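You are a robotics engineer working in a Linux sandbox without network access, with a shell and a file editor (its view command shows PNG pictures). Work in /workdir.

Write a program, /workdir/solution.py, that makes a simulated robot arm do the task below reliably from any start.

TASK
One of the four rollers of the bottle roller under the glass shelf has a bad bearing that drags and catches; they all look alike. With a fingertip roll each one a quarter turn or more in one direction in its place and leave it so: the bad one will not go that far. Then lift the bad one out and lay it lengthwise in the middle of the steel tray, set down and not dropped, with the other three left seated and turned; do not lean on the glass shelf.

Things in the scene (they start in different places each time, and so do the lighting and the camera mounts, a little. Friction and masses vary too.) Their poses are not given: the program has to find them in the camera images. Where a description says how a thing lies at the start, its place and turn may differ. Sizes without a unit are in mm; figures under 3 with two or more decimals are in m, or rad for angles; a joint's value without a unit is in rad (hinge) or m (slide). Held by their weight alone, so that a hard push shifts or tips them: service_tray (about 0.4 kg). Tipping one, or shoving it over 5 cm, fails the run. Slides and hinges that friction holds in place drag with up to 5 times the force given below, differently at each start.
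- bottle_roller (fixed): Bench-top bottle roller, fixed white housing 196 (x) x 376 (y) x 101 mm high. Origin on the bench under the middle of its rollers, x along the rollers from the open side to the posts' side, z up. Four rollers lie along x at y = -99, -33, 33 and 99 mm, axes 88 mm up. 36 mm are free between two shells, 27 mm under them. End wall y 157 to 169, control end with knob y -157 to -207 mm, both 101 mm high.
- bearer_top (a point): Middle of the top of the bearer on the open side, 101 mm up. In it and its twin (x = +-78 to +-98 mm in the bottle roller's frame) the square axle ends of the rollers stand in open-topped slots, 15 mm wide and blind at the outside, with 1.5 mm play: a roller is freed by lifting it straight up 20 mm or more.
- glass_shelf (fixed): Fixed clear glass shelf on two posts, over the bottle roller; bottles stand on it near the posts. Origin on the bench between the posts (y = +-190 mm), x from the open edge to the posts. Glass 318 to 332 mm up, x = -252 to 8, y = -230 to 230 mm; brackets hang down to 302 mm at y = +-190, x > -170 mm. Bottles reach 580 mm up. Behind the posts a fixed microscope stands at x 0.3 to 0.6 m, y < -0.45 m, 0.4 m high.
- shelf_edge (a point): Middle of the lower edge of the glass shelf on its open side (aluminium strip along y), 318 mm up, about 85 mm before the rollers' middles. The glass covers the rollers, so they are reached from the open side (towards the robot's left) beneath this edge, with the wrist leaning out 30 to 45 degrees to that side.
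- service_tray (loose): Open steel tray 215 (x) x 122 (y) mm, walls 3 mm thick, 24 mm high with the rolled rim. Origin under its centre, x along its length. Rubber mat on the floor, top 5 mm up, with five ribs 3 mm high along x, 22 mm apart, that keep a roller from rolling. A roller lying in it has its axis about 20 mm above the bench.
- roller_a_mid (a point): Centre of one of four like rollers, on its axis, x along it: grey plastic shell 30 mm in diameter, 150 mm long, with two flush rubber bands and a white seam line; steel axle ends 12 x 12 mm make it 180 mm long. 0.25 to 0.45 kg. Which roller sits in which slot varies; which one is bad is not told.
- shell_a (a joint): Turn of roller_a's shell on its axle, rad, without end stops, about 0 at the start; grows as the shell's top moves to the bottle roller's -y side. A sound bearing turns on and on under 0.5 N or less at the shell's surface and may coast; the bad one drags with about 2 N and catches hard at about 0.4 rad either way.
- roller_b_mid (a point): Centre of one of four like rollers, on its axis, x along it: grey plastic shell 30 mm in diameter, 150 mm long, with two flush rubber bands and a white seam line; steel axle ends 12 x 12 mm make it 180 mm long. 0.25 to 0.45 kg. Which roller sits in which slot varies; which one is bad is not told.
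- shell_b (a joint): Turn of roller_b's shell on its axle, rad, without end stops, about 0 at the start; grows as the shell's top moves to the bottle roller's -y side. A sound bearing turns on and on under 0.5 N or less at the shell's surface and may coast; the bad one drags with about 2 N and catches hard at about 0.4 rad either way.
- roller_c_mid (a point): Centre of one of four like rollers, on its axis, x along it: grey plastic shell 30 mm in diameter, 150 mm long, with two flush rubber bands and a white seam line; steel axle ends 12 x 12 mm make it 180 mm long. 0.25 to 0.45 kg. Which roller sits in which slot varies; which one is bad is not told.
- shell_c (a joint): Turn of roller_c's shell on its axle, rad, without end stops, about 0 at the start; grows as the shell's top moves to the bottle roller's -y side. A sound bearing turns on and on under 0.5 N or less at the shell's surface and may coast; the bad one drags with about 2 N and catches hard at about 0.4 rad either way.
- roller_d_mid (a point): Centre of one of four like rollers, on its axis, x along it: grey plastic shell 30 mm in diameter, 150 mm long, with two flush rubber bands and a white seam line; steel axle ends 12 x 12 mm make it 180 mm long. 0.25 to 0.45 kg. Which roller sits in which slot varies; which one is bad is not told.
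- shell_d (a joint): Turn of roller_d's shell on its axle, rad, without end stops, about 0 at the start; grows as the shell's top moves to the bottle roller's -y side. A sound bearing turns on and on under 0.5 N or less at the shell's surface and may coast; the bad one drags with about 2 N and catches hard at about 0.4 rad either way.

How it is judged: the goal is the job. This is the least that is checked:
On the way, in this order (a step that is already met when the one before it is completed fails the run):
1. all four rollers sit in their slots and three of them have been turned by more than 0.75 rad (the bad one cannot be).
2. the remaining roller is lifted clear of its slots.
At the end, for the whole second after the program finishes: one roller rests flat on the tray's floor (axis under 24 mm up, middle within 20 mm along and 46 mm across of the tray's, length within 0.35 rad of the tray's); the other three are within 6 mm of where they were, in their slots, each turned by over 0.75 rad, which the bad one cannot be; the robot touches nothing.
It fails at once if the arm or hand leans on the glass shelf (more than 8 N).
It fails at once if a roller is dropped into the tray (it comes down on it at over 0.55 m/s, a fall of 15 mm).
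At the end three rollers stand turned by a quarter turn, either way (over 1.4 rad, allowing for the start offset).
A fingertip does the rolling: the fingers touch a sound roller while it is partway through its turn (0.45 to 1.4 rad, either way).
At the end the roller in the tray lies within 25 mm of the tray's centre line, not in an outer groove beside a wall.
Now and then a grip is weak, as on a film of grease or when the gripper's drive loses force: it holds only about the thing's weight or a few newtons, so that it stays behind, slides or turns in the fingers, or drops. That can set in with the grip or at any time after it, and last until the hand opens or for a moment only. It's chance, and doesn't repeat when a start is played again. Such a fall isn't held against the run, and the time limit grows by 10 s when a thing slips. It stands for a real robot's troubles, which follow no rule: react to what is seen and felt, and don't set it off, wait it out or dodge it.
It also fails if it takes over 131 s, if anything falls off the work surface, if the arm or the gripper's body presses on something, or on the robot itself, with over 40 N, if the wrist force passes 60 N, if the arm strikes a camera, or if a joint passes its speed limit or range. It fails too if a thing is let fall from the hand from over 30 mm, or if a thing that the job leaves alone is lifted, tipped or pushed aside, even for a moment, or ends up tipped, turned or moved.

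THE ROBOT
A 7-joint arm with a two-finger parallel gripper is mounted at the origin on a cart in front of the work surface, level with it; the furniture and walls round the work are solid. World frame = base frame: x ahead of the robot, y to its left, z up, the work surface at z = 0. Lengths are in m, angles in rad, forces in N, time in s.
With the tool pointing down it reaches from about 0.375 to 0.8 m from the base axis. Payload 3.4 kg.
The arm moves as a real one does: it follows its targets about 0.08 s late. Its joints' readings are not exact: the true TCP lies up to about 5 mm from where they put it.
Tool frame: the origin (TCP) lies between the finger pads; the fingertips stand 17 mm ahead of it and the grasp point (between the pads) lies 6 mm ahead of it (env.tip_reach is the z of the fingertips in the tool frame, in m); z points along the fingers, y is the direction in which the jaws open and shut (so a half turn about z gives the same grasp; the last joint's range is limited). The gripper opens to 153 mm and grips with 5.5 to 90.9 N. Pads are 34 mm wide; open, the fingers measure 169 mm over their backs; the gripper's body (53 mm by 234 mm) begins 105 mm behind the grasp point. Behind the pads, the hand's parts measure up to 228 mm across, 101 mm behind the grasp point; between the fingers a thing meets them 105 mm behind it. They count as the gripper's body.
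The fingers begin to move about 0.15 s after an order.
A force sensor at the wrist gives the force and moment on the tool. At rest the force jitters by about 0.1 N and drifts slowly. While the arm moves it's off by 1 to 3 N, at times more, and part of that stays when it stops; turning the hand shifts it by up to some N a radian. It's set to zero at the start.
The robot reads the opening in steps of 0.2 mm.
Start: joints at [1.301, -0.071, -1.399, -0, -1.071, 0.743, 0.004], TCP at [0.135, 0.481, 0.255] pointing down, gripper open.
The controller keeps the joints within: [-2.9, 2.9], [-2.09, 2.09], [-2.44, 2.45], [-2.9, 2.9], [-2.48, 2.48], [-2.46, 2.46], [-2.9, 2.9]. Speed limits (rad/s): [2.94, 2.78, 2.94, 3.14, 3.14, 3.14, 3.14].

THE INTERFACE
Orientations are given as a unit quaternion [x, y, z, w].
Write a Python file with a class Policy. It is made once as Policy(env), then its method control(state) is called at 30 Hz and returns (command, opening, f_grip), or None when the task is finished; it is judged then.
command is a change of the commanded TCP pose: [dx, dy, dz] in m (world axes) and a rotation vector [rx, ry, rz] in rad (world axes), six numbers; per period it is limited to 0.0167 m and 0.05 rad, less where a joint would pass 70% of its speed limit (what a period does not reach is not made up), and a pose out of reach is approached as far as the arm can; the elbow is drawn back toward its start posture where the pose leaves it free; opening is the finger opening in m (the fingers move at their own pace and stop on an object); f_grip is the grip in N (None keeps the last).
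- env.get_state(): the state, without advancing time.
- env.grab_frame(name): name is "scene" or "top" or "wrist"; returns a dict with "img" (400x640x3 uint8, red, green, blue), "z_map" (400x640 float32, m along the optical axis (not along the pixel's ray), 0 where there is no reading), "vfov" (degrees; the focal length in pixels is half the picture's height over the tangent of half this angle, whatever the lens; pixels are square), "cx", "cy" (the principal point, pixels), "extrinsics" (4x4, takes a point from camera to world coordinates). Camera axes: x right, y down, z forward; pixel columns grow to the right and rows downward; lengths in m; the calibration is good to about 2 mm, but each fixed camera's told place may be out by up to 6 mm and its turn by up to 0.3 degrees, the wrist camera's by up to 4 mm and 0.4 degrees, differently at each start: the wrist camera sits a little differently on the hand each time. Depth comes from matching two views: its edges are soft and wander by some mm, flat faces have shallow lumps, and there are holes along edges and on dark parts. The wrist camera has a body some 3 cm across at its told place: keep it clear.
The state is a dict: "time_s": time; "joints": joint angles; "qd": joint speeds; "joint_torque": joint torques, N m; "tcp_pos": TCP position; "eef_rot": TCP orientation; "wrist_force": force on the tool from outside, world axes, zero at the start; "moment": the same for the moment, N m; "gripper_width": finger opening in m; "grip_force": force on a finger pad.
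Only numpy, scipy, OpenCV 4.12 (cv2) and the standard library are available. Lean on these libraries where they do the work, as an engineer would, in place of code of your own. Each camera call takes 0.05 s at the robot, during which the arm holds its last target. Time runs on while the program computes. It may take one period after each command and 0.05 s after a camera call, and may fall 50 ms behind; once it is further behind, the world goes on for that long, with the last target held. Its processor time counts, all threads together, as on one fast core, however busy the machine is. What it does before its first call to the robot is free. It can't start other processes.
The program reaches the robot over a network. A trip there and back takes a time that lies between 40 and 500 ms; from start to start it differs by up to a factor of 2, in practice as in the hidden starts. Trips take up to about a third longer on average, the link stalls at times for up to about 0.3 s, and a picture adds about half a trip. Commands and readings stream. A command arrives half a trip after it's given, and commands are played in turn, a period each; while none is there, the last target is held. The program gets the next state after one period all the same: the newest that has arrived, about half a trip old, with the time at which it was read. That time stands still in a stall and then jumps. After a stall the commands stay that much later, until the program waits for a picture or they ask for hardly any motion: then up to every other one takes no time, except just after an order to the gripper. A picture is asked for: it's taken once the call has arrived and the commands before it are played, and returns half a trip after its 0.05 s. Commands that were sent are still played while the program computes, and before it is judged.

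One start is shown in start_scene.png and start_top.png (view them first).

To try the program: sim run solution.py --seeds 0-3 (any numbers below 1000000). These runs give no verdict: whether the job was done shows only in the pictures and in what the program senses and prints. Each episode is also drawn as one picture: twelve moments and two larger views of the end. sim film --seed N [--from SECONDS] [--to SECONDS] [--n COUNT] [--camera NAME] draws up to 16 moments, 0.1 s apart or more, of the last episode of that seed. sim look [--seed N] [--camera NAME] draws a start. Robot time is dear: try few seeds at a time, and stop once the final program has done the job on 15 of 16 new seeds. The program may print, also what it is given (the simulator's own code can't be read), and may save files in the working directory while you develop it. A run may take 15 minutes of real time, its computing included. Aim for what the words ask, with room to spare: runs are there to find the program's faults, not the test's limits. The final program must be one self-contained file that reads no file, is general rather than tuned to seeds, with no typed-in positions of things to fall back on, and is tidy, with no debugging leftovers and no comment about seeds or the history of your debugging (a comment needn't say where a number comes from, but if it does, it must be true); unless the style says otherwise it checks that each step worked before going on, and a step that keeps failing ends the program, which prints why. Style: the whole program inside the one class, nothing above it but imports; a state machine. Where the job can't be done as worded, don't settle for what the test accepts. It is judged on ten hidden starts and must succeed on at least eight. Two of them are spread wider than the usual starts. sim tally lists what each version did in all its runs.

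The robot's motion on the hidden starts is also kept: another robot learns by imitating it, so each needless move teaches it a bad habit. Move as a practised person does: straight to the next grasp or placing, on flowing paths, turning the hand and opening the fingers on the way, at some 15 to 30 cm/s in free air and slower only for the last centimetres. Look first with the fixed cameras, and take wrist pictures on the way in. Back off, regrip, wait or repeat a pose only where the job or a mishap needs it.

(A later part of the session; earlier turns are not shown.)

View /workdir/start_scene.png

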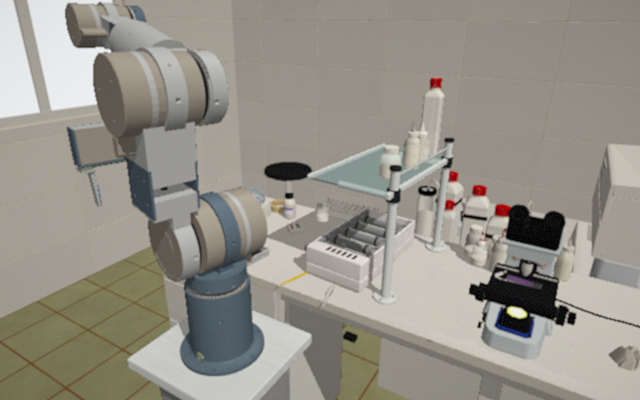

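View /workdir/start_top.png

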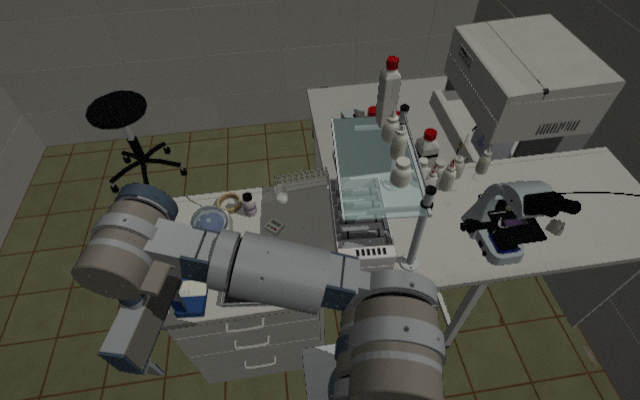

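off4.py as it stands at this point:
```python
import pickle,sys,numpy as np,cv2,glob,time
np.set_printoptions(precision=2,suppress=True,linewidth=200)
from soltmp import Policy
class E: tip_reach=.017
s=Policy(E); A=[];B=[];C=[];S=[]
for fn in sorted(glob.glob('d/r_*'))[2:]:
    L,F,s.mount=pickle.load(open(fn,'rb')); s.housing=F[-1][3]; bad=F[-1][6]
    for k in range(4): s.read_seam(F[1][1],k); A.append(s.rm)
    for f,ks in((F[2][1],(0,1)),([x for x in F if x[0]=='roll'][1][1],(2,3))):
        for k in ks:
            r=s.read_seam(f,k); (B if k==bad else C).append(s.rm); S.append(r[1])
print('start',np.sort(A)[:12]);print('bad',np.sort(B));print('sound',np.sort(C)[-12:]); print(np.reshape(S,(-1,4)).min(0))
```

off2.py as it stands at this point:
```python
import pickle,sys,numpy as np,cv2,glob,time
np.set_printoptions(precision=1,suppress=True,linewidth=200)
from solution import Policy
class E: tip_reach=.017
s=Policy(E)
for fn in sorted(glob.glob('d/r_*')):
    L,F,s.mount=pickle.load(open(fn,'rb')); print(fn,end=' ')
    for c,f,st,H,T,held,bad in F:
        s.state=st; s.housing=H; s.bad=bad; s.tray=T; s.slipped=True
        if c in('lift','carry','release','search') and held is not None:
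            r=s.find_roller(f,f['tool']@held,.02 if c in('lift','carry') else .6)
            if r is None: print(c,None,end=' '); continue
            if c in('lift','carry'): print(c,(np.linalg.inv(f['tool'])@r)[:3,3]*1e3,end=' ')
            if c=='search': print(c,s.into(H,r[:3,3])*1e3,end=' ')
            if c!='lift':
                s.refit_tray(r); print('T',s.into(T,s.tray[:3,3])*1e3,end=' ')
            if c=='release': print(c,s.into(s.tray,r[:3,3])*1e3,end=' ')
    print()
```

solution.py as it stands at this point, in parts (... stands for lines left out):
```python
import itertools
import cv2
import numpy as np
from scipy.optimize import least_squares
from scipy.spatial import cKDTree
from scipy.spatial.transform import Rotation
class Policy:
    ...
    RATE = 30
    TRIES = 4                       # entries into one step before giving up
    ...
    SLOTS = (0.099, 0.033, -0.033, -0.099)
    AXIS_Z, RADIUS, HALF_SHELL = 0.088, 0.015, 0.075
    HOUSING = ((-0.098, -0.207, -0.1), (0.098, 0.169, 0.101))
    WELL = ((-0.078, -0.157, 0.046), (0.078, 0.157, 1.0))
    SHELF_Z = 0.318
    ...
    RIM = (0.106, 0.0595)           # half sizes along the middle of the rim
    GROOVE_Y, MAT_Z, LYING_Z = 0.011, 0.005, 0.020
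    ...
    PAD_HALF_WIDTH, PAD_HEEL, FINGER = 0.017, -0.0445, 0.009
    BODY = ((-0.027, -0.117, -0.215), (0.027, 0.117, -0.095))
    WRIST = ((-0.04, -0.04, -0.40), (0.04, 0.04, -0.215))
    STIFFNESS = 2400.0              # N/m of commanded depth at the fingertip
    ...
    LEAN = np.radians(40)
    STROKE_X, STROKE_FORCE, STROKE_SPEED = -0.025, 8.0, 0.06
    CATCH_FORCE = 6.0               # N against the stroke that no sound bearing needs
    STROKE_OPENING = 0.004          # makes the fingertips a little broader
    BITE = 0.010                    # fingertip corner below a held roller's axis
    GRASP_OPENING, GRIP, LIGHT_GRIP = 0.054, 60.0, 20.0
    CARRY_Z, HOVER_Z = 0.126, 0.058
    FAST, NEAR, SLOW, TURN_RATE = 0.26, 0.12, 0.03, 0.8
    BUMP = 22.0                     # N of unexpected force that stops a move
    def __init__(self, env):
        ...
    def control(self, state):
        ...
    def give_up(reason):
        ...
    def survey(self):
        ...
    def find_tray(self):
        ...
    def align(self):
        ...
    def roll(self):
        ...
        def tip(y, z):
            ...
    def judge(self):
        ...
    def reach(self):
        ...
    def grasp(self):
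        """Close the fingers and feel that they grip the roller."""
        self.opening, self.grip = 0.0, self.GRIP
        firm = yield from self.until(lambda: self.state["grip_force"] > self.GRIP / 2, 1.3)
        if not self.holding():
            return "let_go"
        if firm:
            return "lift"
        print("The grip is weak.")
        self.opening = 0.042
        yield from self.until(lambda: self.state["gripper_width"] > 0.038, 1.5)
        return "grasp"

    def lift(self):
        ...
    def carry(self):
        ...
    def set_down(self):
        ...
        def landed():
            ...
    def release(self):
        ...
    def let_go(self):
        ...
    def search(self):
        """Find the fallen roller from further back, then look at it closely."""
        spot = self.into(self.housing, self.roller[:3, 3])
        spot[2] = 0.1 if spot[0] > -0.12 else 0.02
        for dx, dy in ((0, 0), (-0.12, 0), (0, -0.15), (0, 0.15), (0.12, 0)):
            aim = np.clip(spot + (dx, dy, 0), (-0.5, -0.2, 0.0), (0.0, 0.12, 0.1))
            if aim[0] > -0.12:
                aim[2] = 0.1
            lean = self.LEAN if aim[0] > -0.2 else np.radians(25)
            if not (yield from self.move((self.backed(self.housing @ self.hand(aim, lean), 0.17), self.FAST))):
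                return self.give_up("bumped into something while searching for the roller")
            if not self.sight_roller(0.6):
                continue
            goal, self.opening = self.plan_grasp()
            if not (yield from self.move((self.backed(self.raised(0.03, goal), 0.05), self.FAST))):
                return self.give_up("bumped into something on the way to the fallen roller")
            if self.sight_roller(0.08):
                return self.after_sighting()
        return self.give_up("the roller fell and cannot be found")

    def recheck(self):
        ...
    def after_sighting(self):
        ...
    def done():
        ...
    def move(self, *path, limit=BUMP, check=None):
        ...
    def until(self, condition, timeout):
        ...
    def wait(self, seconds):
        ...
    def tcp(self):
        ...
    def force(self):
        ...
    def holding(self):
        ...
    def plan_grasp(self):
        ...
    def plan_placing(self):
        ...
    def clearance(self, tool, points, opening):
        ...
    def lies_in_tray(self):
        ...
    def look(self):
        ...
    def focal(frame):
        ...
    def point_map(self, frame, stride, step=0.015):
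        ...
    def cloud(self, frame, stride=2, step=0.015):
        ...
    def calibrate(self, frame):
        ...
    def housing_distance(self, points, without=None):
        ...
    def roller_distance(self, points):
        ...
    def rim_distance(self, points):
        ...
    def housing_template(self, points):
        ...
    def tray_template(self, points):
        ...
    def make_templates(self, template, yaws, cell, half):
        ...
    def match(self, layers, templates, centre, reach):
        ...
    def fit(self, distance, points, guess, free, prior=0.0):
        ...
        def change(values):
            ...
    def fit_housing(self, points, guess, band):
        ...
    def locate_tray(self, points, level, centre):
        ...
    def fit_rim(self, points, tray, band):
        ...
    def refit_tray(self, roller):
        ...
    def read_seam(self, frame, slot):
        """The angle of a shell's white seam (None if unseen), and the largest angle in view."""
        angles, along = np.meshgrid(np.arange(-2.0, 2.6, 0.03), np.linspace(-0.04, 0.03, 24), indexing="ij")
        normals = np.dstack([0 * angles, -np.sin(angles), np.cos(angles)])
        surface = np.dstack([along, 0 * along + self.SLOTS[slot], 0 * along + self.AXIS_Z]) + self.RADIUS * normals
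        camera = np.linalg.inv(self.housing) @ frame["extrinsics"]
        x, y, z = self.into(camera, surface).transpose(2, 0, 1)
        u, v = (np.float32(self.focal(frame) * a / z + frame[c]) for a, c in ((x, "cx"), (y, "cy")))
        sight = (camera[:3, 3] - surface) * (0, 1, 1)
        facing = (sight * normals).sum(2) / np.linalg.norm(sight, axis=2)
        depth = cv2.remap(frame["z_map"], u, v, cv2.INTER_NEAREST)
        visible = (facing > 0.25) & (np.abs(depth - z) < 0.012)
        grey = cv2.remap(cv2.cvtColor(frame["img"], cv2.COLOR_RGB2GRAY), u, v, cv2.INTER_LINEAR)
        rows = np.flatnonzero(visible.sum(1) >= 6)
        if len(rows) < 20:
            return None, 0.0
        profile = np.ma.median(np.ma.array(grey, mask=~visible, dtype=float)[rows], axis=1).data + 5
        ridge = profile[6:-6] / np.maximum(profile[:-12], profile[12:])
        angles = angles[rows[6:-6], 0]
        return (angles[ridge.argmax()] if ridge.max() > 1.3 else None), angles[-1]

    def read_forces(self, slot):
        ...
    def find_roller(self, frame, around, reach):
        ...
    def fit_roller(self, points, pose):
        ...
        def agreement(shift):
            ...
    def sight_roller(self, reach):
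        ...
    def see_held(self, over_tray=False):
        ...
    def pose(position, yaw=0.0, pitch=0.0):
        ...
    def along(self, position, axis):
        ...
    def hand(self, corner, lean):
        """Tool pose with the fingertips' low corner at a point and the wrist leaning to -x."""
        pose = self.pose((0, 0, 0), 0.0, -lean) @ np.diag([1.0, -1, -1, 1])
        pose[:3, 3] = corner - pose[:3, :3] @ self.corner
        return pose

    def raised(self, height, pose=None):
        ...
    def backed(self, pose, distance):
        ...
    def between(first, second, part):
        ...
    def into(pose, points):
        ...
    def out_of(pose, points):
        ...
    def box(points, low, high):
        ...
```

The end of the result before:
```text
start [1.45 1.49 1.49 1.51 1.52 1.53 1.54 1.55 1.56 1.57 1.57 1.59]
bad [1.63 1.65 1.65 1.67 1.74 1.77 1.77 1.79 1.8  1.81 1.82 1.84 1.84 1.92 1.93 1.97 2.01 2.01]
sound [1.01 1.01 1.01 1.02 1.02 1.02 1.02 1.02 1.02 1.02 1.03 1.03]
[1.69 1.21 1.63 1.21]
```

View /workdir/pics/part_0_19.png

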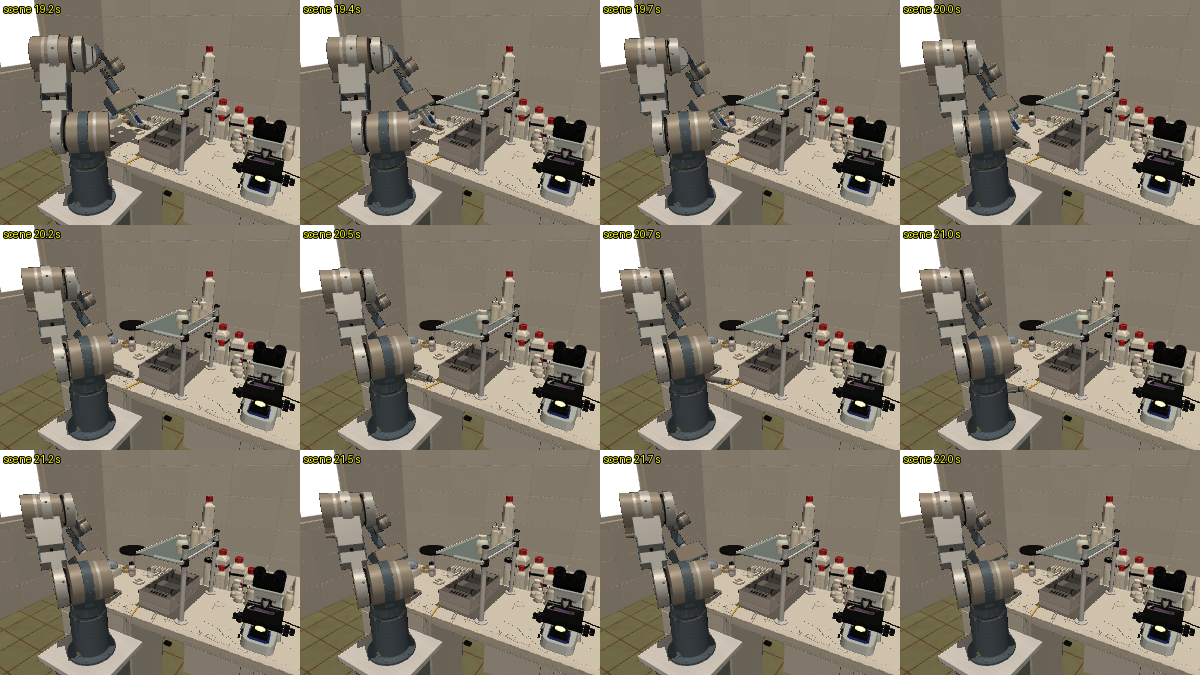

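```bash
cd /workdir; python3 - <<'E'
s=open('solution.py').read()
def R(a,b):
    global s
    assert s.count(a)==1,a
    s=s.replace(a,b)
R('''        depth = cv2.remap(frame["z_map"], u, v, cv2.INTER_NEAREST)
        visible = (facing > 0.25) & (np.abs(depth - z) < 0.012)
''','''        depth = cv2.remap(frame["z_map"], u, v, cv2.INTER_NEAREST, borderValue=-1.0)
        visible = (facing > 0.25) & ((depth == 0) | (depth > z - 0.012))
''')
R("ridge.max() > 1.3","ridge.max() > 1.25")
open('solution.py','w').write(s)
E
sed 's/^        angles = angles\[rows/        self.rm=ridge.max()\n&/' solution.py > soltmp.py; python3 off4.py; python3 off2.py | tail -4; awk 'length>110' solution.py; sed -n 1,215p solution.py
```

```text
start [1.45 1.49 1.51 1.52 1.52 1.54 1.56 1.56 1.57 1.57 1.59 1.59]
bad [1.63 1.65 1.65 1.67 1.74 1.77 1.77 1.79 1.8  1.81 1.82 1.84 1.84 1.92 1.93 1.97 2.01 2.01]
sound [1.01 1.01 1.02 1.02 1.02 1.02 1.02 1.02 1.02 1.03 1.03 1.05]
[1.75 1.39 1.78 1.48]
d/r_16554557.pkl lift [-9.4  0.4 11.6] carry [-9.4  0.4 11.7] T [-1.5  0.9  1.4]             self.tray = self.locate_tray(points, np.percentile(bench[:, 2], 40), np.median(bench[:, :2], axis=0))
            if not (yield from self.move((self.backed(self.housing @ self.hand(aim, lean), 0.17), self.FAST))):
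        surface = np.dstack([along, 0 * along + self.SLOTS[slot], 0 * along + self.AXIS_Z]) + self.RADIUS * normals
        return self.pose(seen[:3, 3] * (1, 0, 1), 0.0, -np.arctan2(axis[2], axis[0])) @ np.diag([1.0, -1, -1, 1])
import itertools

import cv2
import numpy as np
from scipy.optimize import least_squares
from scipy.spatial import cKDTree
from scipy.spatial.transform import Rotation


class Policy:
    """Finds the bottle roller's bad roller with a fingertip and lays it in the tray.

    A state machine: each state is a generator that yields one TCP target per
    period and returns the name of the next state. Poses are 4x4 matrices, and
    lengths are in m. The fingers always lean, so their lowest part is one corner
    of the fingertips; hand poses are planned by the place of that corner.
    """

    RATE = 30
    TRIES = 4                       # entries into one step before giving up

    # Bottle roller, in its own frame. The slots are in the order of the stroke.
    SLOTS = (0.099, 0.033, -0.033, -0.099)
    AXIS_Z, RADIUS, HALF_SHELL = 0.088, 0.015, 0.075
    HOUSING = ((-0.098, -0.207, -0.1), (0.098, 0.169, 0.101))
    WELL = ((-0.078, -0.157, 0.046), (0.078, 0.157, 1.0))
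    SHELF_Z = 0.318

    # Tray, in its own frame.
    RIM = (0.106, 0.0595)           # half sizes along the middle of the rim
    GROOVE_Y, MAT_Z, LYING_Z = 0.011, 0.005, 0.020

    # Hand, in the tool frame.
    PAD_HALF_WIDTH, PAD_HEEL, FINGER = 0.017, -0.0445, 0.009
    BODY = ((-0.027, -0.117, -0.215), (0.027, 0.117, -0.095))
    WRIST = ((-0.04, -0.04, -0.40), (0.04, 0.04, -0.215))
    STIFFNESS = 2400.0              # N/m of commanded depth at the fingertip

    # How the job is done.
    LEAN = np.radians(40)
    STROKE_X, STROKE_FORCE, STROKE_SPEED = -0.025, 8.0, 0.06
    CATCH_FORCE = 6.0               # N against the stroke that no sound bearing needs
    STROKE_OPENING = 0.004          # makes the fingertips a little broader
    BITE = 0.010                    # fingertip corner below a held roller's axis
    GRASP_OPENING, GRIP, LIGHT_GRIP = 0.054, 60.0, 20.0
    CARRY_Z, HOVER_Z = 0.126, 0.058
    FAST, NEAR, SLOW, TURN_RATE = 0.26, 0.12, 0.03, 0.8
    BUMP = 22.0                     # N of unexpected force that stops a move

    def __init__(self, env):
        cv2.setNumThreads(1)
        self.env = env
        self.corner = np.array([-self.PAD_HALF_WIDTH, 0.0, env.tip_reach])
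        self.housing_templates = self.make_templates(
            self.housing_template, -np.pi / 2 + np.arange(-0.7, 0.71, 0.1), 0.006, 44)
        self.tray_templates = self.make_templates(
            self.tray_template, -np.pi + np.arange(0, np.pi, 0.09), 0.005, 29)
        self.states = {state.__name__: state for state in (
            self.survey, self.find_tray, self.align, self.roll, self.judge, self.reach,
            self.grasp, self.lift, self.carry, self.set_down, self.release,
            self.let_go, self.search, self.recheck)}
        self.entries = dict.fromkeys(self.states, 0)
        self.step = self.survey()
        self.state = self.target = self.opening = None
        self.grip = self.LIGHT_GRIP
        self.mount = None               # wrist camera in the tool frame, as told
        self.mount_error = np.zeros(3)
        self.housing = self.tray = self.shelf = self.clutter = None
        self.stroke_z = self.AXIS_Z + self.RADIUS - self.STROKE_FORCE / self.STIFFNESS
        self.pending = list(range(4))   # rollers still to be stroked
        self.seam_start = [0.0] * 4
        self.turn, self.drag = [0.0] * 4, [0.0] * 4
        self.bad = None                 # slot number of the bad roller
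        self.roller = None              # its pose in the world
        self.held = None                # its pose in the tool frame
        self.slipped = False            # it fell, and may have moved the tray
        self.disturbed = False          # it may also have turned the sound rollers
        self.obstacles = np.empty((0, 3))
        self.trace = []                 # TCP positions and forces

    def control(self, state):
        self.state = state
        if self.target is None:
            self.target, self.opening = self.tcp(), state["gripper_width"]
        self.trace.append(np.r_[state["tcp_pos"], state["wrist_force"]])
        while True:
            try:
                goal = next(self.step)
                break
            except StopIteration as end:
                name = end.value
            if name is None:
                return None
            self.entries[name] += 1
            if self.entries[name] > self.TRIES:
                return self.give_up(f"the step '{name}' keeps failing")
            self.step = self.states[name]()
        turn = Rotation.from_matrix(goal[:3, :3] @ self.target[:3, :3].T).as_rotvec()
        command = np.r_[goal[:3, 3] - self.target[:3, 3], turn]
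        self.target = goal
        return command, self.opening, self.grip

    @staticmethod
    def give_up(reason):
        print("Stopped:", reason)

    # ------------------------------------------------------------------ states

    def survey(self):
        """Find the bottle roller and the shelf, and calibrate the wrist camera."""
        points = self.cloud(self.env.grab_frame("scene"), 1, step=np.inf)
        top = points[np.abs(points[:, 2] - 0.1) < 0.015]
        guess = self.match([top], self.housing_templates, (0.55, 0.0), 0.55)
        self.housing, share = self.fit_housing(points, guess, 0.02)
        if share < 0.6:
            yield self.target
            return "survey"
        self.housing[2, 3] = 0.0
        local = self.into(self.housing, points)
        glass = local[(np.abs(local[:, 2] - 0.327) < 0.012) & (np.abs(local[:, :2]) < 0.18).all(1)]
        edge = min(np.percentile(glass[:, 0], 1), -0.085) if len(glass) > 200 else -0.1
        self.shelf = self.out_of(self.housing, np.array(
            [(x, y, self.SHELF_Z) for x in edge + np.arange(0, 0.2, 0.02)
             for y in np.arange(-0.24, 0.25, 0.02)]))
        points = self.cloud(self.env.grab_frame("top"), 1, step=0.04)
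        self.clutter = points[(points[:, 2] > 0.035) & (points[:, 2] < 0.2)
                              & (self.into(self.housing, points)[:, 0] < -0.14)]
        self.calibrate(self.env.grab_frame("wrist"))
        return "find_tray"

    def find_tray(self):
        """On the way in, look down at the bench on the bottle roller's open side."""
        base = self.pose(self.housing[:3, 3], -np.pi / 2)
        x, y = ((-0.44, -0.12), (-0.36, 0.0), (-0.54, -0.10), (-0.32, -0.15))[
            self.entries["find_tray"] - 1]
        view = base @ self.hand((x, y, 0.26), np.radians(17))
        if not (yield from self.move((view, self.FAST))):
            return self.give_up("bumped into something on the way in")
        points = self.cloud(self.look())
        bench = points[np.abs(points[:, 2]) < 0.012]
        if len(bench) > 500:
            self.tray = self.locate_tray(points, np.percentile(bench[:, 2], 40), np.median(bench[:, :2], axis=0))
        return "find_tray" if self.tray is None else "align"

    def align(self):
        """Close the fingers and take a close look at the rollers and their seams."""
        self.opening = self.STROKE_OPENING
        view = self.housing @ self.hand((-0.095, 0.045, 0.155), self.LEAN)
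        if not (yield from self.move((view, self.FAST))):
            return self.give_up("bumped into something on the way to the rollers")
        frame = self.look()
        housing, share = self.fit_housing(self.cloud(frame), self.housing, 0.015)
        if share < 0.8:
            return "align"
        self.housing = housing
        for slot in self.pending:
            seam, _ = self.read_seam(frame, slot)
            if seam is not None and abs(seam) < 0.4:
                self.seam_start[slot] = seam
        return "roll"

    def roll(self):
        """Stroke the fingertip over the rollers, two at a time, and read their seams."""
        def tip(y, z):
            return self.housing @ self.hand((self.STROKE_X, y, z), self.LEAN)

        above = self.AXIS_Z + self.RADIUS + 0.016
        touching = False
        while self.pending:
            group = [self.pending.pop(0)]
            if self.pending[:1] == [group[0] + 1]:
                group.append(self.pending.pop(0))
            start, end = self.SLOTS[group[0]] + 0.033, self.SLOTS[group[-1]] - 0.028
            path = [] if touching else [(tip(start, above), self.NEAR * 1.5),
                                        (tip(start, self.stroke_z), self.STROKE_SPEED)]
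            path.append((tip(end, self.stroke_z), self.STROKE_SPEED))
            touching = self.pending[:1] == [group[-1] + 1]
            path.append((tip(end - 0.007, self.stroke_z) if touching else tip(end - 0.025, above),
                         self.STROKE_SPEED))
            self.trace = []
            if not (yield from self.move(*path, limit=40.0)):
                yield from self.move((self.raised(0.02), self.NEAR), limit=np.inf)
                return self.give_up("the fingertip jammed on a roller")
            frame = self.look()
            presses = []
            for slot in group:
                press, self.drag[slot] = self.read_forces(slot)
                if press is not None and self.drag[slot] < self.CATCH_FORCE:
                    presses.append(press)
                seam, seen_to = self.read_seam(frame, slot)
                if seam is not None:
                    self.turn[slot] = seam - self.seam_start[slot]
                elif seen_to > 1.3:
                    self.turn[slot] = np.inf    # the seam has rolled away under the shell
            if presses:
                excess = (np.mean(presses) - self.STROKE_FORCE) / self.STIFFNESS
                self.stroke_z += np.clip(excess, -0.003, 0.003)
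        return "judge"

    def judge(self):
        """The bad roller is the only one that stayed short of a quarter turn."""
        yield self.target
        short = [slot for slot in range(4) if self.turn[slot] < np.pi / 2 and slot != self.bad]
        if self.bad is not None:
            self.pending = short
            return "roll" if short else self.done()
        hardest = int(np.argmax(self.drag))
        doubt = short != [hardest] and self.drag[hardest] > self.CATCH_FORCE
        if len(short) == 1 and self.turn[short[0]] < 1.0 and not (doubt and self.entries["judge"] == 1):
            self.bad = short[0]
            self.roller = self.housing @ self.pose((0, self.SLOTS[self.bad], self.AXIS_Z))
            print(f"The roller at y = {self.SLOTS[self.bad]:+.3f} m caught.")
            return "reach"
        self.pending = short or [hardest]
        self.stroke_z -= 0.001
Traceback (most recent call last):
  File "/workdir/off2.py", line 11, in <module>
    r=s.find_roller(f,f['tool']@held,.02 if c in('lift','carry') else .6)
  File "/workdir/solution.py", line 707, in find_roller
    new = np.isinf(cKDTree(self.clutter).query(cores, distance_upper_bound=0.022)[0])
                   ~~~~~~~^^^^^^^^^^^^^^
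  File "scipy/spatial/_ckdtree.pyx", line 556, in scipy.spatial._ckdtree.cKDTree.__init__
ValueError: data must be of shape (n, m), where there are n points of dimension m
```

```bash
cd /workdir; python3 - <<'E'
s=open('solution.py').read()
def R(a,b):
    global s
    assert s.count(a)==1,a
    s=s.replace(a,b)
def B(a,z,b):
    global s
    i=s.index(a); j=s.index(z,i); s=s[:i]+b+s[j:]
B('        points = self.cloud(self.env.grab_frame("scene")','        self.calibrate(','''        scene = self.cloud(self.env.grab_frame("scene"), 1, step=np.inf)
        top = self.cloud(self.env.grab_frame("top"), 1, step=0.04)
        guess = self.match([scene[np.abs(scene[:, 2] - 0.1) < 0.015]], self.housing_templates,
                           *self.WORKSPACE)
        self.housing, share = self.fit_housing(scene, guess, 0.02)
        self.housing[2, 3] = 0.0
        local = self.into(self.housing, np.vstack([scene, top]))
        glass = local[(np.abs(local - (0, 0, 0.327)) < (0.14, 0.18, 0.012)).all(1)]
        if share < 0.6 or len(glass) < 200:
            yield self.target
            return "survey"
        edge = np.percentile(glass[:, 0], 0.5)
        self.shelf = self.out_of(self.housing, np.array(
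            [(x, y, self.SHELF_Z) for x in edge + np.arange(0, 0.2, 0.02)
             for y in np.arange(-0.24, 0.25, 0.02)]))
        self.clutter = top[(top[:, 2] > 0.035) & (top[:, 2] < 0.2)
                           & (self.into(self.housing, top)[:, 0] < -0.14)]
''')
R("    TRIES = 4 ","    WORKSPACE = ((0.55, 0.0), 0.55)  # middle and half size of the square ahead of the robot\n    TRIES = 4 ")
R("WORKSPACE = ((0.55, 0.0), 0.55)  #","WORKSPACE = (0.55, 0.0), 0.55   #")
R('''            self.tray = self.locate_tray(points, np.percentile(bench[:, 2], 40), np.median(bench[:, :2], axis=0))
''','''            level = np.percentile(bench[:, 2], 40)
            self.tray = self.locate_tray(points, level, np.median(bench[:, :2], axis=0))
''')
R('''        x, y = ((-0.44, -0.12), (-0.36, 0.0), (-0.54, -0.10), (-0.32, -0.15))[
            self.entries["find_tray"] - 1]
''','''        x, y = self.TRAY_VIEWS[self.entries["find_tray"] - 1]
''')
R("    LEAN = np.radians(40)\n","    TRAY_VIEWS = (-0.44, -0.12), (-0.36, 0.0), (-0.54, -0.10), (-0.32, -0.15)  # from the housing\n    LEAN = np.radians(40)\n")
R('''            if not (yield from self.move((self.backed(self.housing @ self.hand(aim, lean), 0.17), self.FAST))):
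''','''            view = self.backed(self.housing @ self.hand(aim, lean), 0.17)
            if not (yield from self.move((view, self.FAST))):
''')
R('''        spot[2] = 0.1 if spot[0] > -0.12 else 0.02
''','')
R('''            aim = np.clip(spot + (dx, dy, 0), (-0.5, -0.2, 0.0), (0.0, 0.12, 0.1))
            if aim[0] > -0.12:
                aim[2] = 0.1
            lean = self.LEAN if aim[0] > -0.2''','''            x, y = np.clip(spot[:2] + (dx, dy), (-0.5, -0.2), (0.0, 0.12))
            aim = (x, y, 0.1 if x > -0.12 else 0.02)
            lean = self.LEAN if x > -0.2''')
R('''        angles, along = np.meshgrid(np.arange(-2.0, 2.6, 0.03), np.linspace(-0.04, 0.03, 24), indexing="ij")
        normals = np.dstack([0 * angles, -np.sin(angles), np.cos(angles)])
        surface = np.dstack([along, 0 * along + self.SLOTS[slot], 0 * along + self.AXIS_Z]) + self.RADIUS * normals
''','''        angles = np.arange(-2.0, 2.6, 0.03)
        normals = np.column_stack([np.zeros_like(angles), -np.sin(angles), np.cos(angles)])[:, None]
        axis = np.array([(x, self.SLOTS[slot], self.AXIS_Z) for x in np.linspace(-0.04, 0.03, 24)])
        surface = axis + self.RADIUS * normals
''')
R("angles[rows[6:-6], 0]","angles[rows[6:-6]]")
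R('''        return self.pose(seen[:3, 3] * (1, 0, 1), 0.0, -np.arctan2(axis[2], axis[0])) @ np.diag([1.0, -1, -1, 1])''',
'''        return self.pose(seen[:3, 3] * (1, 0, 1), 0.0, -np.arctan2(axis[2], axis[0])) @ self.UPSIDE_DOWN''')
R("-lean) @ np.diag([1.0, -1, -1, 1])","-lean) @ self.UPSIDE_DOWN")
R("    STIFFNESS =","    UPSIDE_DOWN = np.diag([1.0, -1.0, -1.0, 1.0])\n    STIFFNESS =")
R("self.GRIP / 2, 1.3)","self.GRIP / 2, 1.7)")
open('solution.py','w').write(s)
E
sed 's/^        angles = angles\[rows/        self.rm=ridge.max()\n&/' solution.py > soltmp.py; python3 off4.py
python3 - <<'E'
import pickle,glob,numpy as np
from solution import Policy
for fn in sorted(glob.glob('d/p_*')):
    st,F=pickle.load(open(fn,'rb'))
    class E:
        tip_reach=.017
        grab_frame=staticmethod(lambda n:F[n])
    s=Policy(E); s.control(st); print(s.entries['find_tray'],s.housing[:2,3].round(4),s.into(s.housing,s.shelf)[0,0].round(4))
E
sim run solution.py --seeds 100-107
```

```text
start [1.45 1.49 1.51 1.52 1.52 1.54 1.56 1.56 1.57 1.57 1.59 1.59]
bad [1.63 1.65 1.65 1.67 1.74 1.77 1.77 1.79 1.8  1.81 1.82 1.84 1.84 1.92 1.93 1.97 2.01 2.01]
sound [1.01 1.01 1.02 1.02 1.02 1.02 1.02 1.02 1.02 1.03 1.03 1.05]
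[1.75 1.39 1.78 1.48]
1 [ 0.5457 -0.0894] -0.0899
1 [ 0.5443 -0.1325] -0.0805
1 [ 0.5697 -0.0901] -0.095
1 [ 0.5773 -0.1331] -0.0861
1 [ 0.5684 -0.1082] -0.0859
1 [ 0.5881 -0.12  ] -0.0845
seed 100: ran (25.18 s, 0.08 s of it while the program computed)
  peaks (forces smoothed over 0.04 s; joint_speed as a share of its limit): {'wrist_N': 12.4, 'joint_speed': 0.21}
  printed:
    The roller at y = -0.099 m caught.
    Done: the bad roller lies in the tray and the other three are turned.
seed 101: ran (26.17 s, 0.12 s of it while the program computed)
  peaks (forces smoothed over 0.04 s; joint_speed as a share of its limit): {'wrist_N': 11.84, 'joint_speed': 0.28}
  printed:
    The roller at y = +0.099 m caught.
    Done: the bad roller lies in the tray and the other three are turned.
seed 102: ran (28.32 s, 0.07 s of it while the program computed)
  peaks (forces smoothed over 0.04 s; joint_speed as a share of its limit): {'wrist_N': 13.94, 'joint_speed': 0.27}
  printed:
    The roller at y = +0.033 m caught.
    Done: the bad roller lies in the tray and the other three are turned.
seed 103: ran (26.8 s, 0.17 s of it while the program computed)
  peaks (forces smoothed over 0.04 s; joint_speed as a share of its limit): {'wrist_N': 15.59, 'joint_speed': 0.25}
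  printed:
    The roller at y = +0.033 m caught.
    Done: the bad roller lies in the tray and the other three are turned.
seed 104: ran (27.88 s, 0.08 s of it while the program computed)
  peaks (forces smoothed over 0.04 s; joint_speed as a share of its limit): {'wrist_N': 16.33, 'joint_speed': 0.29}
  printed:
    The roller at y = +0.099 m caught.
    Done: the bad roller lies in the tray and the other three are turned.
seed 105: ran (24.62 s, 0.07 s of it while the program computed)
  peaks (forces smoothed over 0.04 s; joint_speed as a share of its limit): {'wrist_N': 10.79, 'joint_speed': 0.27}
  printed:
    The roller at y = -0.033 m caught.
    Done: the bad roller lies in the tray and the other three are turned.
seed 106: ran (27.05 s, 0.17 s of it while the program computed)
  peaks (forces smoothed over 0.04 s; joint_speed as a share of its limit): {'wrist_N': 15.45, 'joint_speed': 0.27}
  printed:
    The roller at y = -0.033 m caught.
    Done: the bad roller lies in the tray and the other three are turned.
seed 107: ran (26.6 s, 0.07 s of it while the program computed)
  peaks (forces smoothed over 0.04 s; joint_speed as a share of its limit): {'wrist_N': 16.51, 'joint_speed': 0.29}
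  printed:
    The roller at y = +0.099 m caught.
    Done: the bad roller lies in the tray and the other three are turned.
seed 100 drawn, picture: /workdir/pics/film_37_100.png
seed 101 drawn, picture: /workdir/pics/film_37_101.png
seed 102 drawn, picture: /workdir/pics/film_37_102.png
seed 103 drawn, picture: /workdir/pics/film_37_103.png
seed 104 drawn, picture: /workdir/pics/film_37_104.png
seed 105 drawn, picture: /workdir/pics/film_37_105.png
seed 106 drawn, picture: /workdir/pics/film_37_106.png
seed 107 drawn, picture: /workdir/pics/film_37_107.png
8 run
```

```bash
cd /workdir; sim run solution.py --seeds 108-115 | grep -v drawn; python3 -c "
import cv2,glob,numpy as np
I=[cv2.imread(sorted(glob.glob('pics/film_*_%d.png'%k))[-1])[675:] for k in range(100,116)]
I=[np.hstack([cv2.resize(i[:380,:600],(316,200)),cv2.resize(i[110:330,780:1080],(273,200))]) for i in I]+[np.zeros((200,589,3),np.uint8)]*2
cv2.imwrite('a.png',np.vstack([np.hstack(I[i:i+3]) for i in range(0,18,3)]))"; sim tally
```

View /workdir/a.png

```text
seed 108: ran (27.13 s, 0.09 s of it while the program computed)
  peaks (forces smoothed over 0.04 s; joint_speed as a share of its limit): {'wrist_N': 14.3, 'joint_speed': 0.21}
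  printed:
    The roller at y = -0.099 m caught.
    Done: the bad roller lies in the tray and the other three are turned.
seed 109: ran (26.71 s, 0.13 s of it while the program computed)
  peaks (forces smoothed over 0.04 s; joint_speed as a share of its limit): {'wrist_N': 18.4, 'joint_speed': 0.26}
  printed:
    The roller at y = +0.033 m caught.
    Done: the bad roller lies in the tray and the other three are turned.
seed 110: ran (26.94 s, 0.1 s of it while the program computed)
  peaks (forces smoothed over 0.04 s; joint_speed as a share of its limit): {'wrist_N': 17.39, 'joint_speed': 0.27}
  printed:
    The roller at y = -0.033 m caught.
    Done: the bad roller lies in the tray and the other three are turned.
seed 111: ran (25.73 s, 0.1 s of it while the program computed)
  peaks (forces smoothed over 0.04 s; joint_speed as a share of its limit): {'wrist_N': 17.63, 'joint_speed': 0.25}
  printed:
    The roller at y = -0.033 m caught.
    Done: the bad roller lies in the tray and the other three are turned.
seed 112: ran (27.75 s, 0.08 s of it while the program computed)
  peaks (forces smoothed over 0.04 s; joint_speed as a share of its limit): {'wrist_N': 13.75, 'joint_speed': 0.21}
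  printed:
    The roller at y = -0.099 m caught.
    Done: the bad roller lies in the tray and the other three are turned.
seed 113: ran (27.67 s, 0.06 s of it while the program computed)
  peaks (forces smoothed over 0.04 s; joint_speed as a share of its limit): {'wrist_N': 15.39, 'joint_speed': 0.21}
  printed:
    The roller at y = -0.099 m caught.
    Done: the bad roller lies in the tray and the other three are turned.
seed 114: ran (24.79 s, 0.09 s of it while the program computed)
  peaks (forces smoothed over 0.04 s; joint_speed as a share of its limit): {'wrist_N': 17.16, 'joint_speed': 0.26}
  printed:
    The roller at y = +0.099 m caught.
    Done: the bad roller lies in the tray and the other three are turned.
seed 115: ran (25.69 s, 0.17 s of it while the program computed)
  peaks (forces smoothed over 0.04 s; joint_speed as a share of its limit): {'wrist_N': 16.87, 'joint_speed': 0.21}
  printed:
    The roller at y = -0.099 m caught.
    Done: the bad roller lies in the tray and the other three are turned.
8 run
versions 1-3: 9 runs
version 4, dev.py: 2 runs, on seeds 0-1; peak wrist force 20 N, highest fall 0 mm, largest shift of a thing to be left alone 0 mm
version 5, dev.py: 2 runs, on seeds 2-3; peak wrist force 16 N, highest fall 0 mm, largest shift of a thing to be left alone 0 mm
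version 6, dev.py: 8 runs, on seeds 4-11; peak wrist force 23 N, highest fall 0 mm, largest shift of a thing to be left alone 0 mm
version 7, inj1.py: 1 runs, on seeds 12; peak wrist force 14 N, highest fall 0 mm, largest shift of a thing to be left alone 0 mm
version 8, inj2.py: 1 runs, on seeds 13; peak wrist force 15 N, highest fall 5 mm, largest shift of a thing to be left alone 0 mm
version 9, inj3.py: 1 runs, on seeds 14; peak wrist force 16 N, highest fall 15 mm, largest shift of a thing to be left alone 0 mm
version 10, inj4.py: 1 runs, on seeds 15; peak wrist force 11 N, highest fall 78 mm, largest shift of a thing to be left alone 42 mm
version 11, inj1.py: 1 runs, on seeds 16; peak wrist force 14 N, highest fall 24 mm, largest shift of a thing to be left alone 0 mm
version 12, inj2.py: 1 runs, on seeds 17; peak wrist force 16 N, highest fall 4 mm, largest shift of a thing to be left alone 0 mm
version 13, inj3.py: 1 runs, on seeds 18; peak wrist force 16 N, highest fall 14 mm, largest shift of a thing to be left alone 0 mm
version 14, inj4.py: 1 runs, on seeds 19; peak wrist force 14 N, highest fall 669 mm, largest shift of a thing to be left alone 44 mm
version 15, solution.py as it stands: 16 runs, on seeds 100-115; peak wrist force 18 N, highest fall 0 mm, largest shift of a thing to be left alone 0 mm
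```

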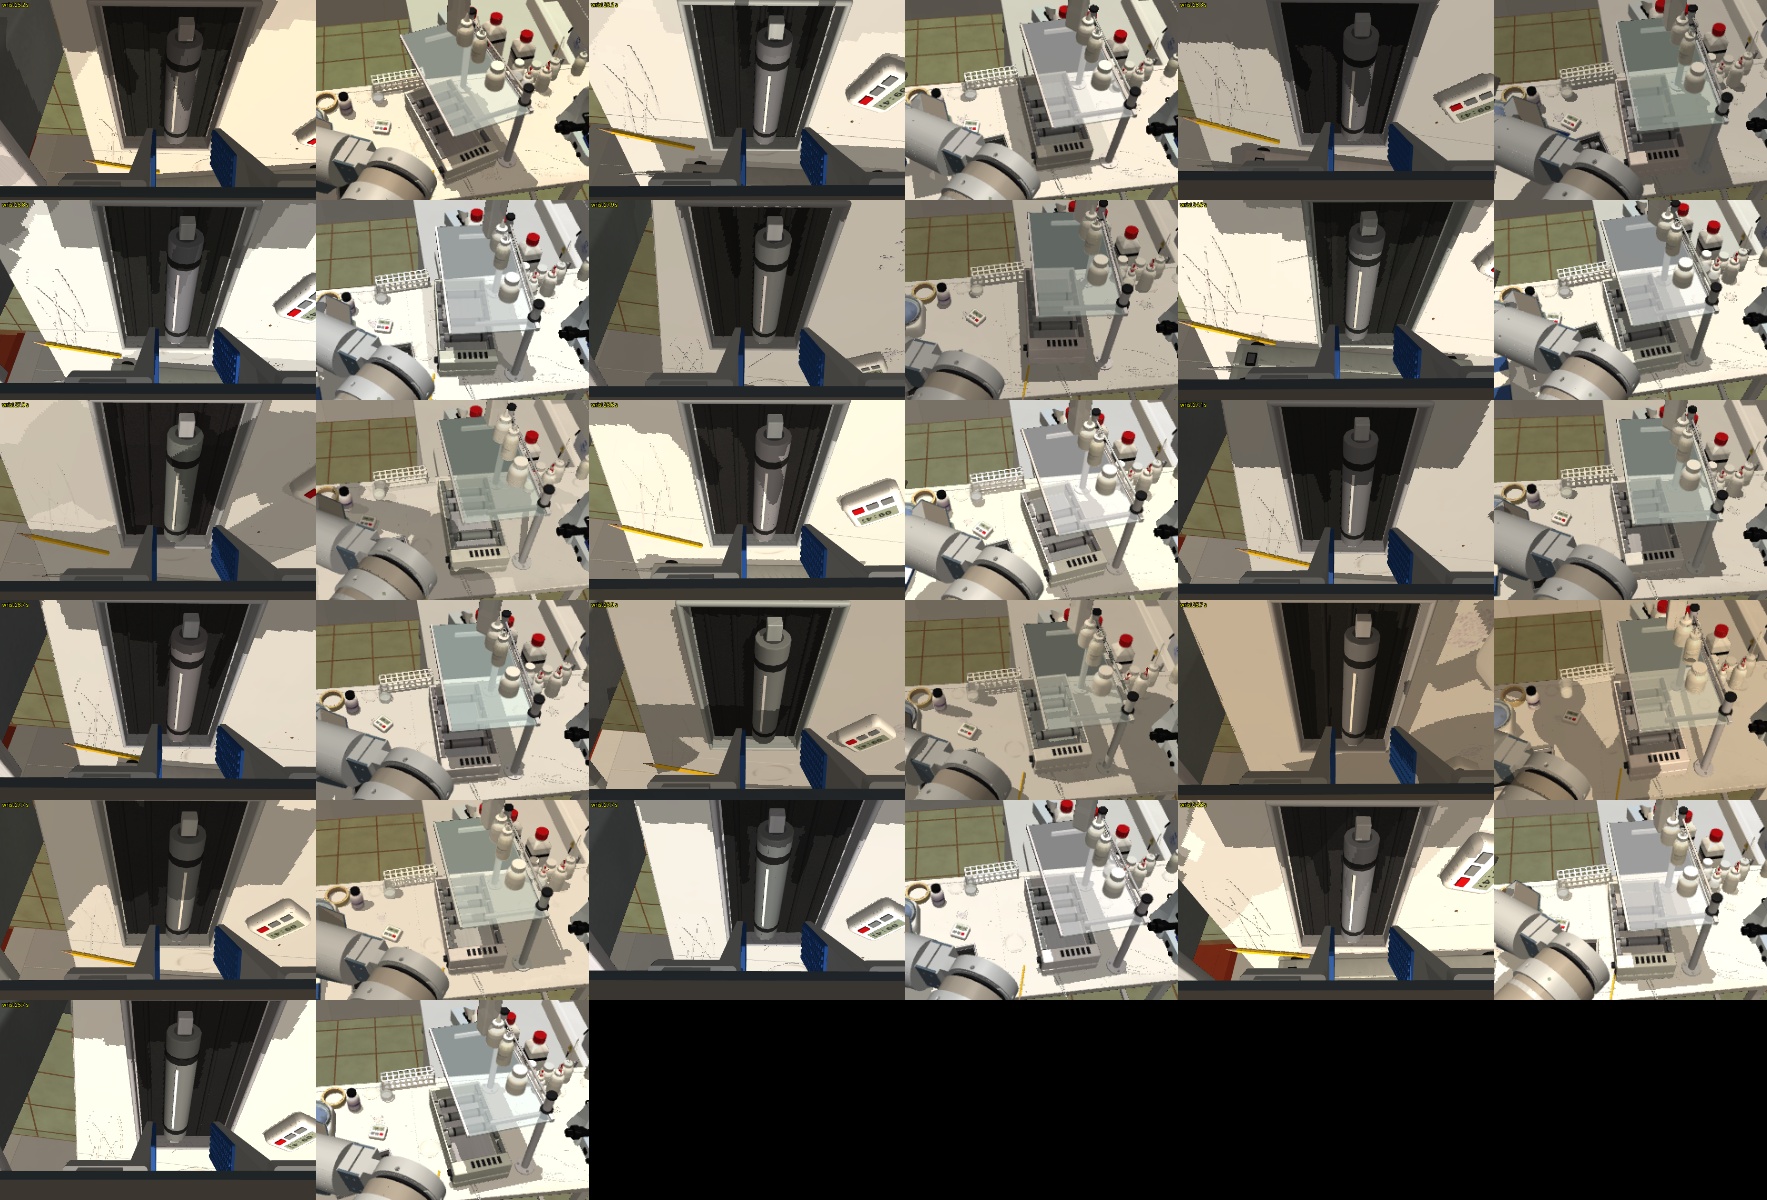

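```bash
cd /workdir; python3 - <<'E'
import pickle,glob,numpy as np
from solution import Policy
st0,F0=pickle.load(open(sorted(glob.glob('d/p_*'))[0],'rb'))
for fn in ('d/r_18116850.pkl','d/r_17991816.pkl','d/r_17920334.pkl','d/r_17364290.pkl','d/r_17273698.pkl'):
    class E:
        tip_reach=.017
        grab_frame=staticmethod(lambda n:F0[n])
    s=Policy(E); s.control(st0)
    L,F,s.mount=pickle.load(open(fn,'rb')); S=[x for x in F if x[0]=='search']
    c,f,st,s.housing,s.tray,s.held,s.bad=S[0]; s.state=st; s.slipped=True; s.target=f['tool']; s.roller=f['tool']@s.held
    out=[]
    for x in S: s.state=x[2]; out.append(s.find_roller(x[1],s.roller,.6) is not None)
    it=iter(S); s.look=lambda: next(it)[1]
    g=s.search()
    try:
        while True: s.target=next(g)
    except StopIteration as e: print(fn,out,'->',e.value)
E
mkdir -p /tmp/dev && mv d a*.png b.png an*.py off*.py inj*.py inj.txt obl.txt dbg.txt base.txt lib.txt dev.py per.py probe*.py pv.py sh.py soltmp.py tr.py viz.py /tmp/dev/; rm -rf __pycache__; ls; sim tally | tail -1
```

```text
Stopped: the roller fell and cannot be found
d/r_18116850.pkl [False, False, True, False, False, True, True, True, True, True, True] -> None
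d/r_17991816.pkl [True, True] -> reach
d/r_17920334.pkl [True, True] -> reach
d/r_17364290.pkl [True, True] -> reach
d/r_17273698.pkl [True, True] -> reach
pics
solution.py
start_scene.png
start_top.png
version 15, solution.py as it stands: 16 runs, on seeds 100-115; peak wrist force 18 N, highest fall 0 mm, largest shift of a thing to be left alone 0 mm
```

```bash
cd /tmp/dev; PYTHONDONTWRITEBYTECODE=1 PYTHONPATH=/workdir python3 - <<'E'
import pickle,glob,numpy as np
from solution import Policy
np.set_printoptions(precision=3,suppress=True)
L,F,mount=pickle.load(open('d/r_18116850.pkl','rb')); S=[x for x in F if x[0]=='search']
for pf in sorted(glob.glob('d/p_*')):
    st0,F0=pickle.load(open(pf,'rb'))
    class E:
        tip_reach=.017
        grab_frame=staticmethod(lambda n:F0[n])
    s=Policy(E); s.control(st0); s.mount=mount
    c=s.clutter; m=(c[:,2]>.095)&(np.linalg.norm(c[:,:2]-(.6,.46),axis=1)<.12); print('centrifuge',c[m].mean(0),m.sum())
    c,f,st,s.housing,s.tray,s.held,s.bad=S[0]; s.slipped=True; s.roller=f['tool']@s.held
    for i,x in enumerate(S):
        s.state=x[2]; r=s.find_roller(x[1],s.roller,.6)
        if r is not None: print('  ',i,r[:3,3],r[:3,0])
s.state=S[7][2]; c=s.cloud(S[7][1]); m=(c[:,2]>.095)&(np.linalg.norm(c[:,:2]-(.6,.46),axis=1)<.12); print('seed19',c[m].mean(0))
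E
```

```text
Traceback (most recent call last):
  File "<stdin>", line 2, in <module>
  File "/workdir/solution.py", line 3, in <module>
    import cv2
ModuleNotFoundError: No module named 'cv2'
```

```bash
cd /tmp/dev; cat > fp.py <<'E'
import sys; sys.dont_write_bytecode=True; sys.path.insert(0,'/workdir')
import pickle,glob,numpy as np
from solution import Policy
np.set_printoptions(precision=3,suppress=True)
L,F,mount=pickle.load(open('d/r_18116850.pkl','rb')); S=[x for x in F if x[0]=='search']
for pf in sorted(glob.glob('d/p_*')):
    st0,F0=pickle.load(open(pf,'rb'))
    class E:
        tip_reach=.017
        grab_frame=staticmethod(lambda n:F0[n])
    s=Policy(E); s.control(st0); s.mount=mount
    c=s.clutter; m=(c[:,2]>.095)&(np.linalg.norm(c[:,:2]-(.6,.46),axis=1)<.12); print('centrifuge',c[m].mean(0),m.sum())
    c,f,st,s.housing,s.tray,s.held,s.bad=S[0]; s.slipped=True; s.roller=f['tool']@s.held
    for i,x in enumerate(S):
        s.state=x[2]; r=s.find_roller(x[1],s.roller,.6)
        if r is not None: print('  ',i,r[:3,3],r[:3,0])
s.state=S[7][2]; c=s.cloud(S[7][1]); m=(c[:,2]>.095)&(np.linalg.norm(c[:,:2]-(.6,.46),axis=1)<.12); print('seed19',c[m].mean(0))
E
python3 fp.py
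```

```text
centrifuge [0.609 0.441 0.109] 673
   2 [0.43  0.478 0.025] [-0.011  1.     0.012]
   5 [0.692 0.182 0.008] [-0.919  0.393 -0.017]
   6 [0.642 0.493 0.052] [-1.     0.008 -0.001]
   7 [0.617 0.493 0.051] [-1.     0.008 -0.006]
   8 [0.425 0.524 0.026] [ 0.95  -0.312  0.002]
   9 [0.478 0.428 0.025] [-0.324 -0.946 -0.015]
   10 [0.485 0.512 0.027] [ 0.083 -0.996 -0.023]
centrifuge [0.614 0.434 0.109] 669
   2 [0.483 0.447 0.025] [-0.369 -0.929  0.001]
   5 [0.692 0.194 0.009] [-0.976  0.213 -0.036]
   6 [0.442 0.521 0.026] [-0.985  0.172 -0.003]
   7 [0.44  0.502 0.026] [-1.     0.015 -0.001]
   8 [0.438 0.526 0.026] [ 0.959 -0.282  0.004]
   9 [0.503 0.512 0.026] [-0.253 -0.967 -0.003]
centrifuge [0.615 0.43  0.112] 671
   6 [0.642 0.493 0.051] [-1.     0.004  0.002]
   7 [0.641 0.493 0.051] [-1.     0.004 -0.003]
   8 [0.642 0.492 0.052] [-1.    -0.002 -0.001]
   9 [0.481 0.427 0.024] [-0.262 -0.965 -0.027]
   10 [0.485 0.512 0.027] [ 0.083 -0.996 -0.023]
centrifuge [0.613 0.436 0.114] 671
   1 [0.571 0.464 0.051] [-0.026 -1.    -0.011]
   5 [0.692 0.193 0.01 ] [-0.977  0.209 -0.05 ]
   6 [0.641 0.493 0.051] [-1.    -0.004  0.002]
   7 [0.642 0.493 0.051] [-1.     0.006 -0.002]
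   8 [0.642 0.492 0.052] [-1.    -0.    -0.002]
   9 [0.479 0.427 0.025] [-0.296 -0.955 -0.008]
centrifuge [0.616 0.434 0.105] 579
   0 [0.609 0.147 0.007] [-0.314 -0.949 -0.013]
   2 [0.488 0.512 0.025] [ 0.029 -1.    -0.002]
   6 [0.643 0.493 0.051] [-1.     0.002  0.001]
   7 [0.643 0.493 0.052] [-1.     0.011 -0.006]
   8 [0.643 0.492 0.052] [-1.     0.003 -0.003]
   9 [0.48  0.427 0.025] [-0.276 -0.961 -0.021]
centrifuge [0.615 0.434 0.104] 561
   1 [0.569 0.411 0.029] [0.045 0.934 0.354]
   6 [0.441 0.508 0.026] [-0.999  0.049 -0.   ]
   7 [0.44  0.502 0.026] [-1.     0.012  0.   ]
   8 [0.426 0.524 0.026] [-0.989  0.147 -0.001]
   9 [0.48  0.427 0.025] [-0.271 -0.962 -0.012]
   10 [0.443 0.479 0.026] [-0.069 -0.996 -0.049]
seed19 [0.63  0.456 0.113]
```

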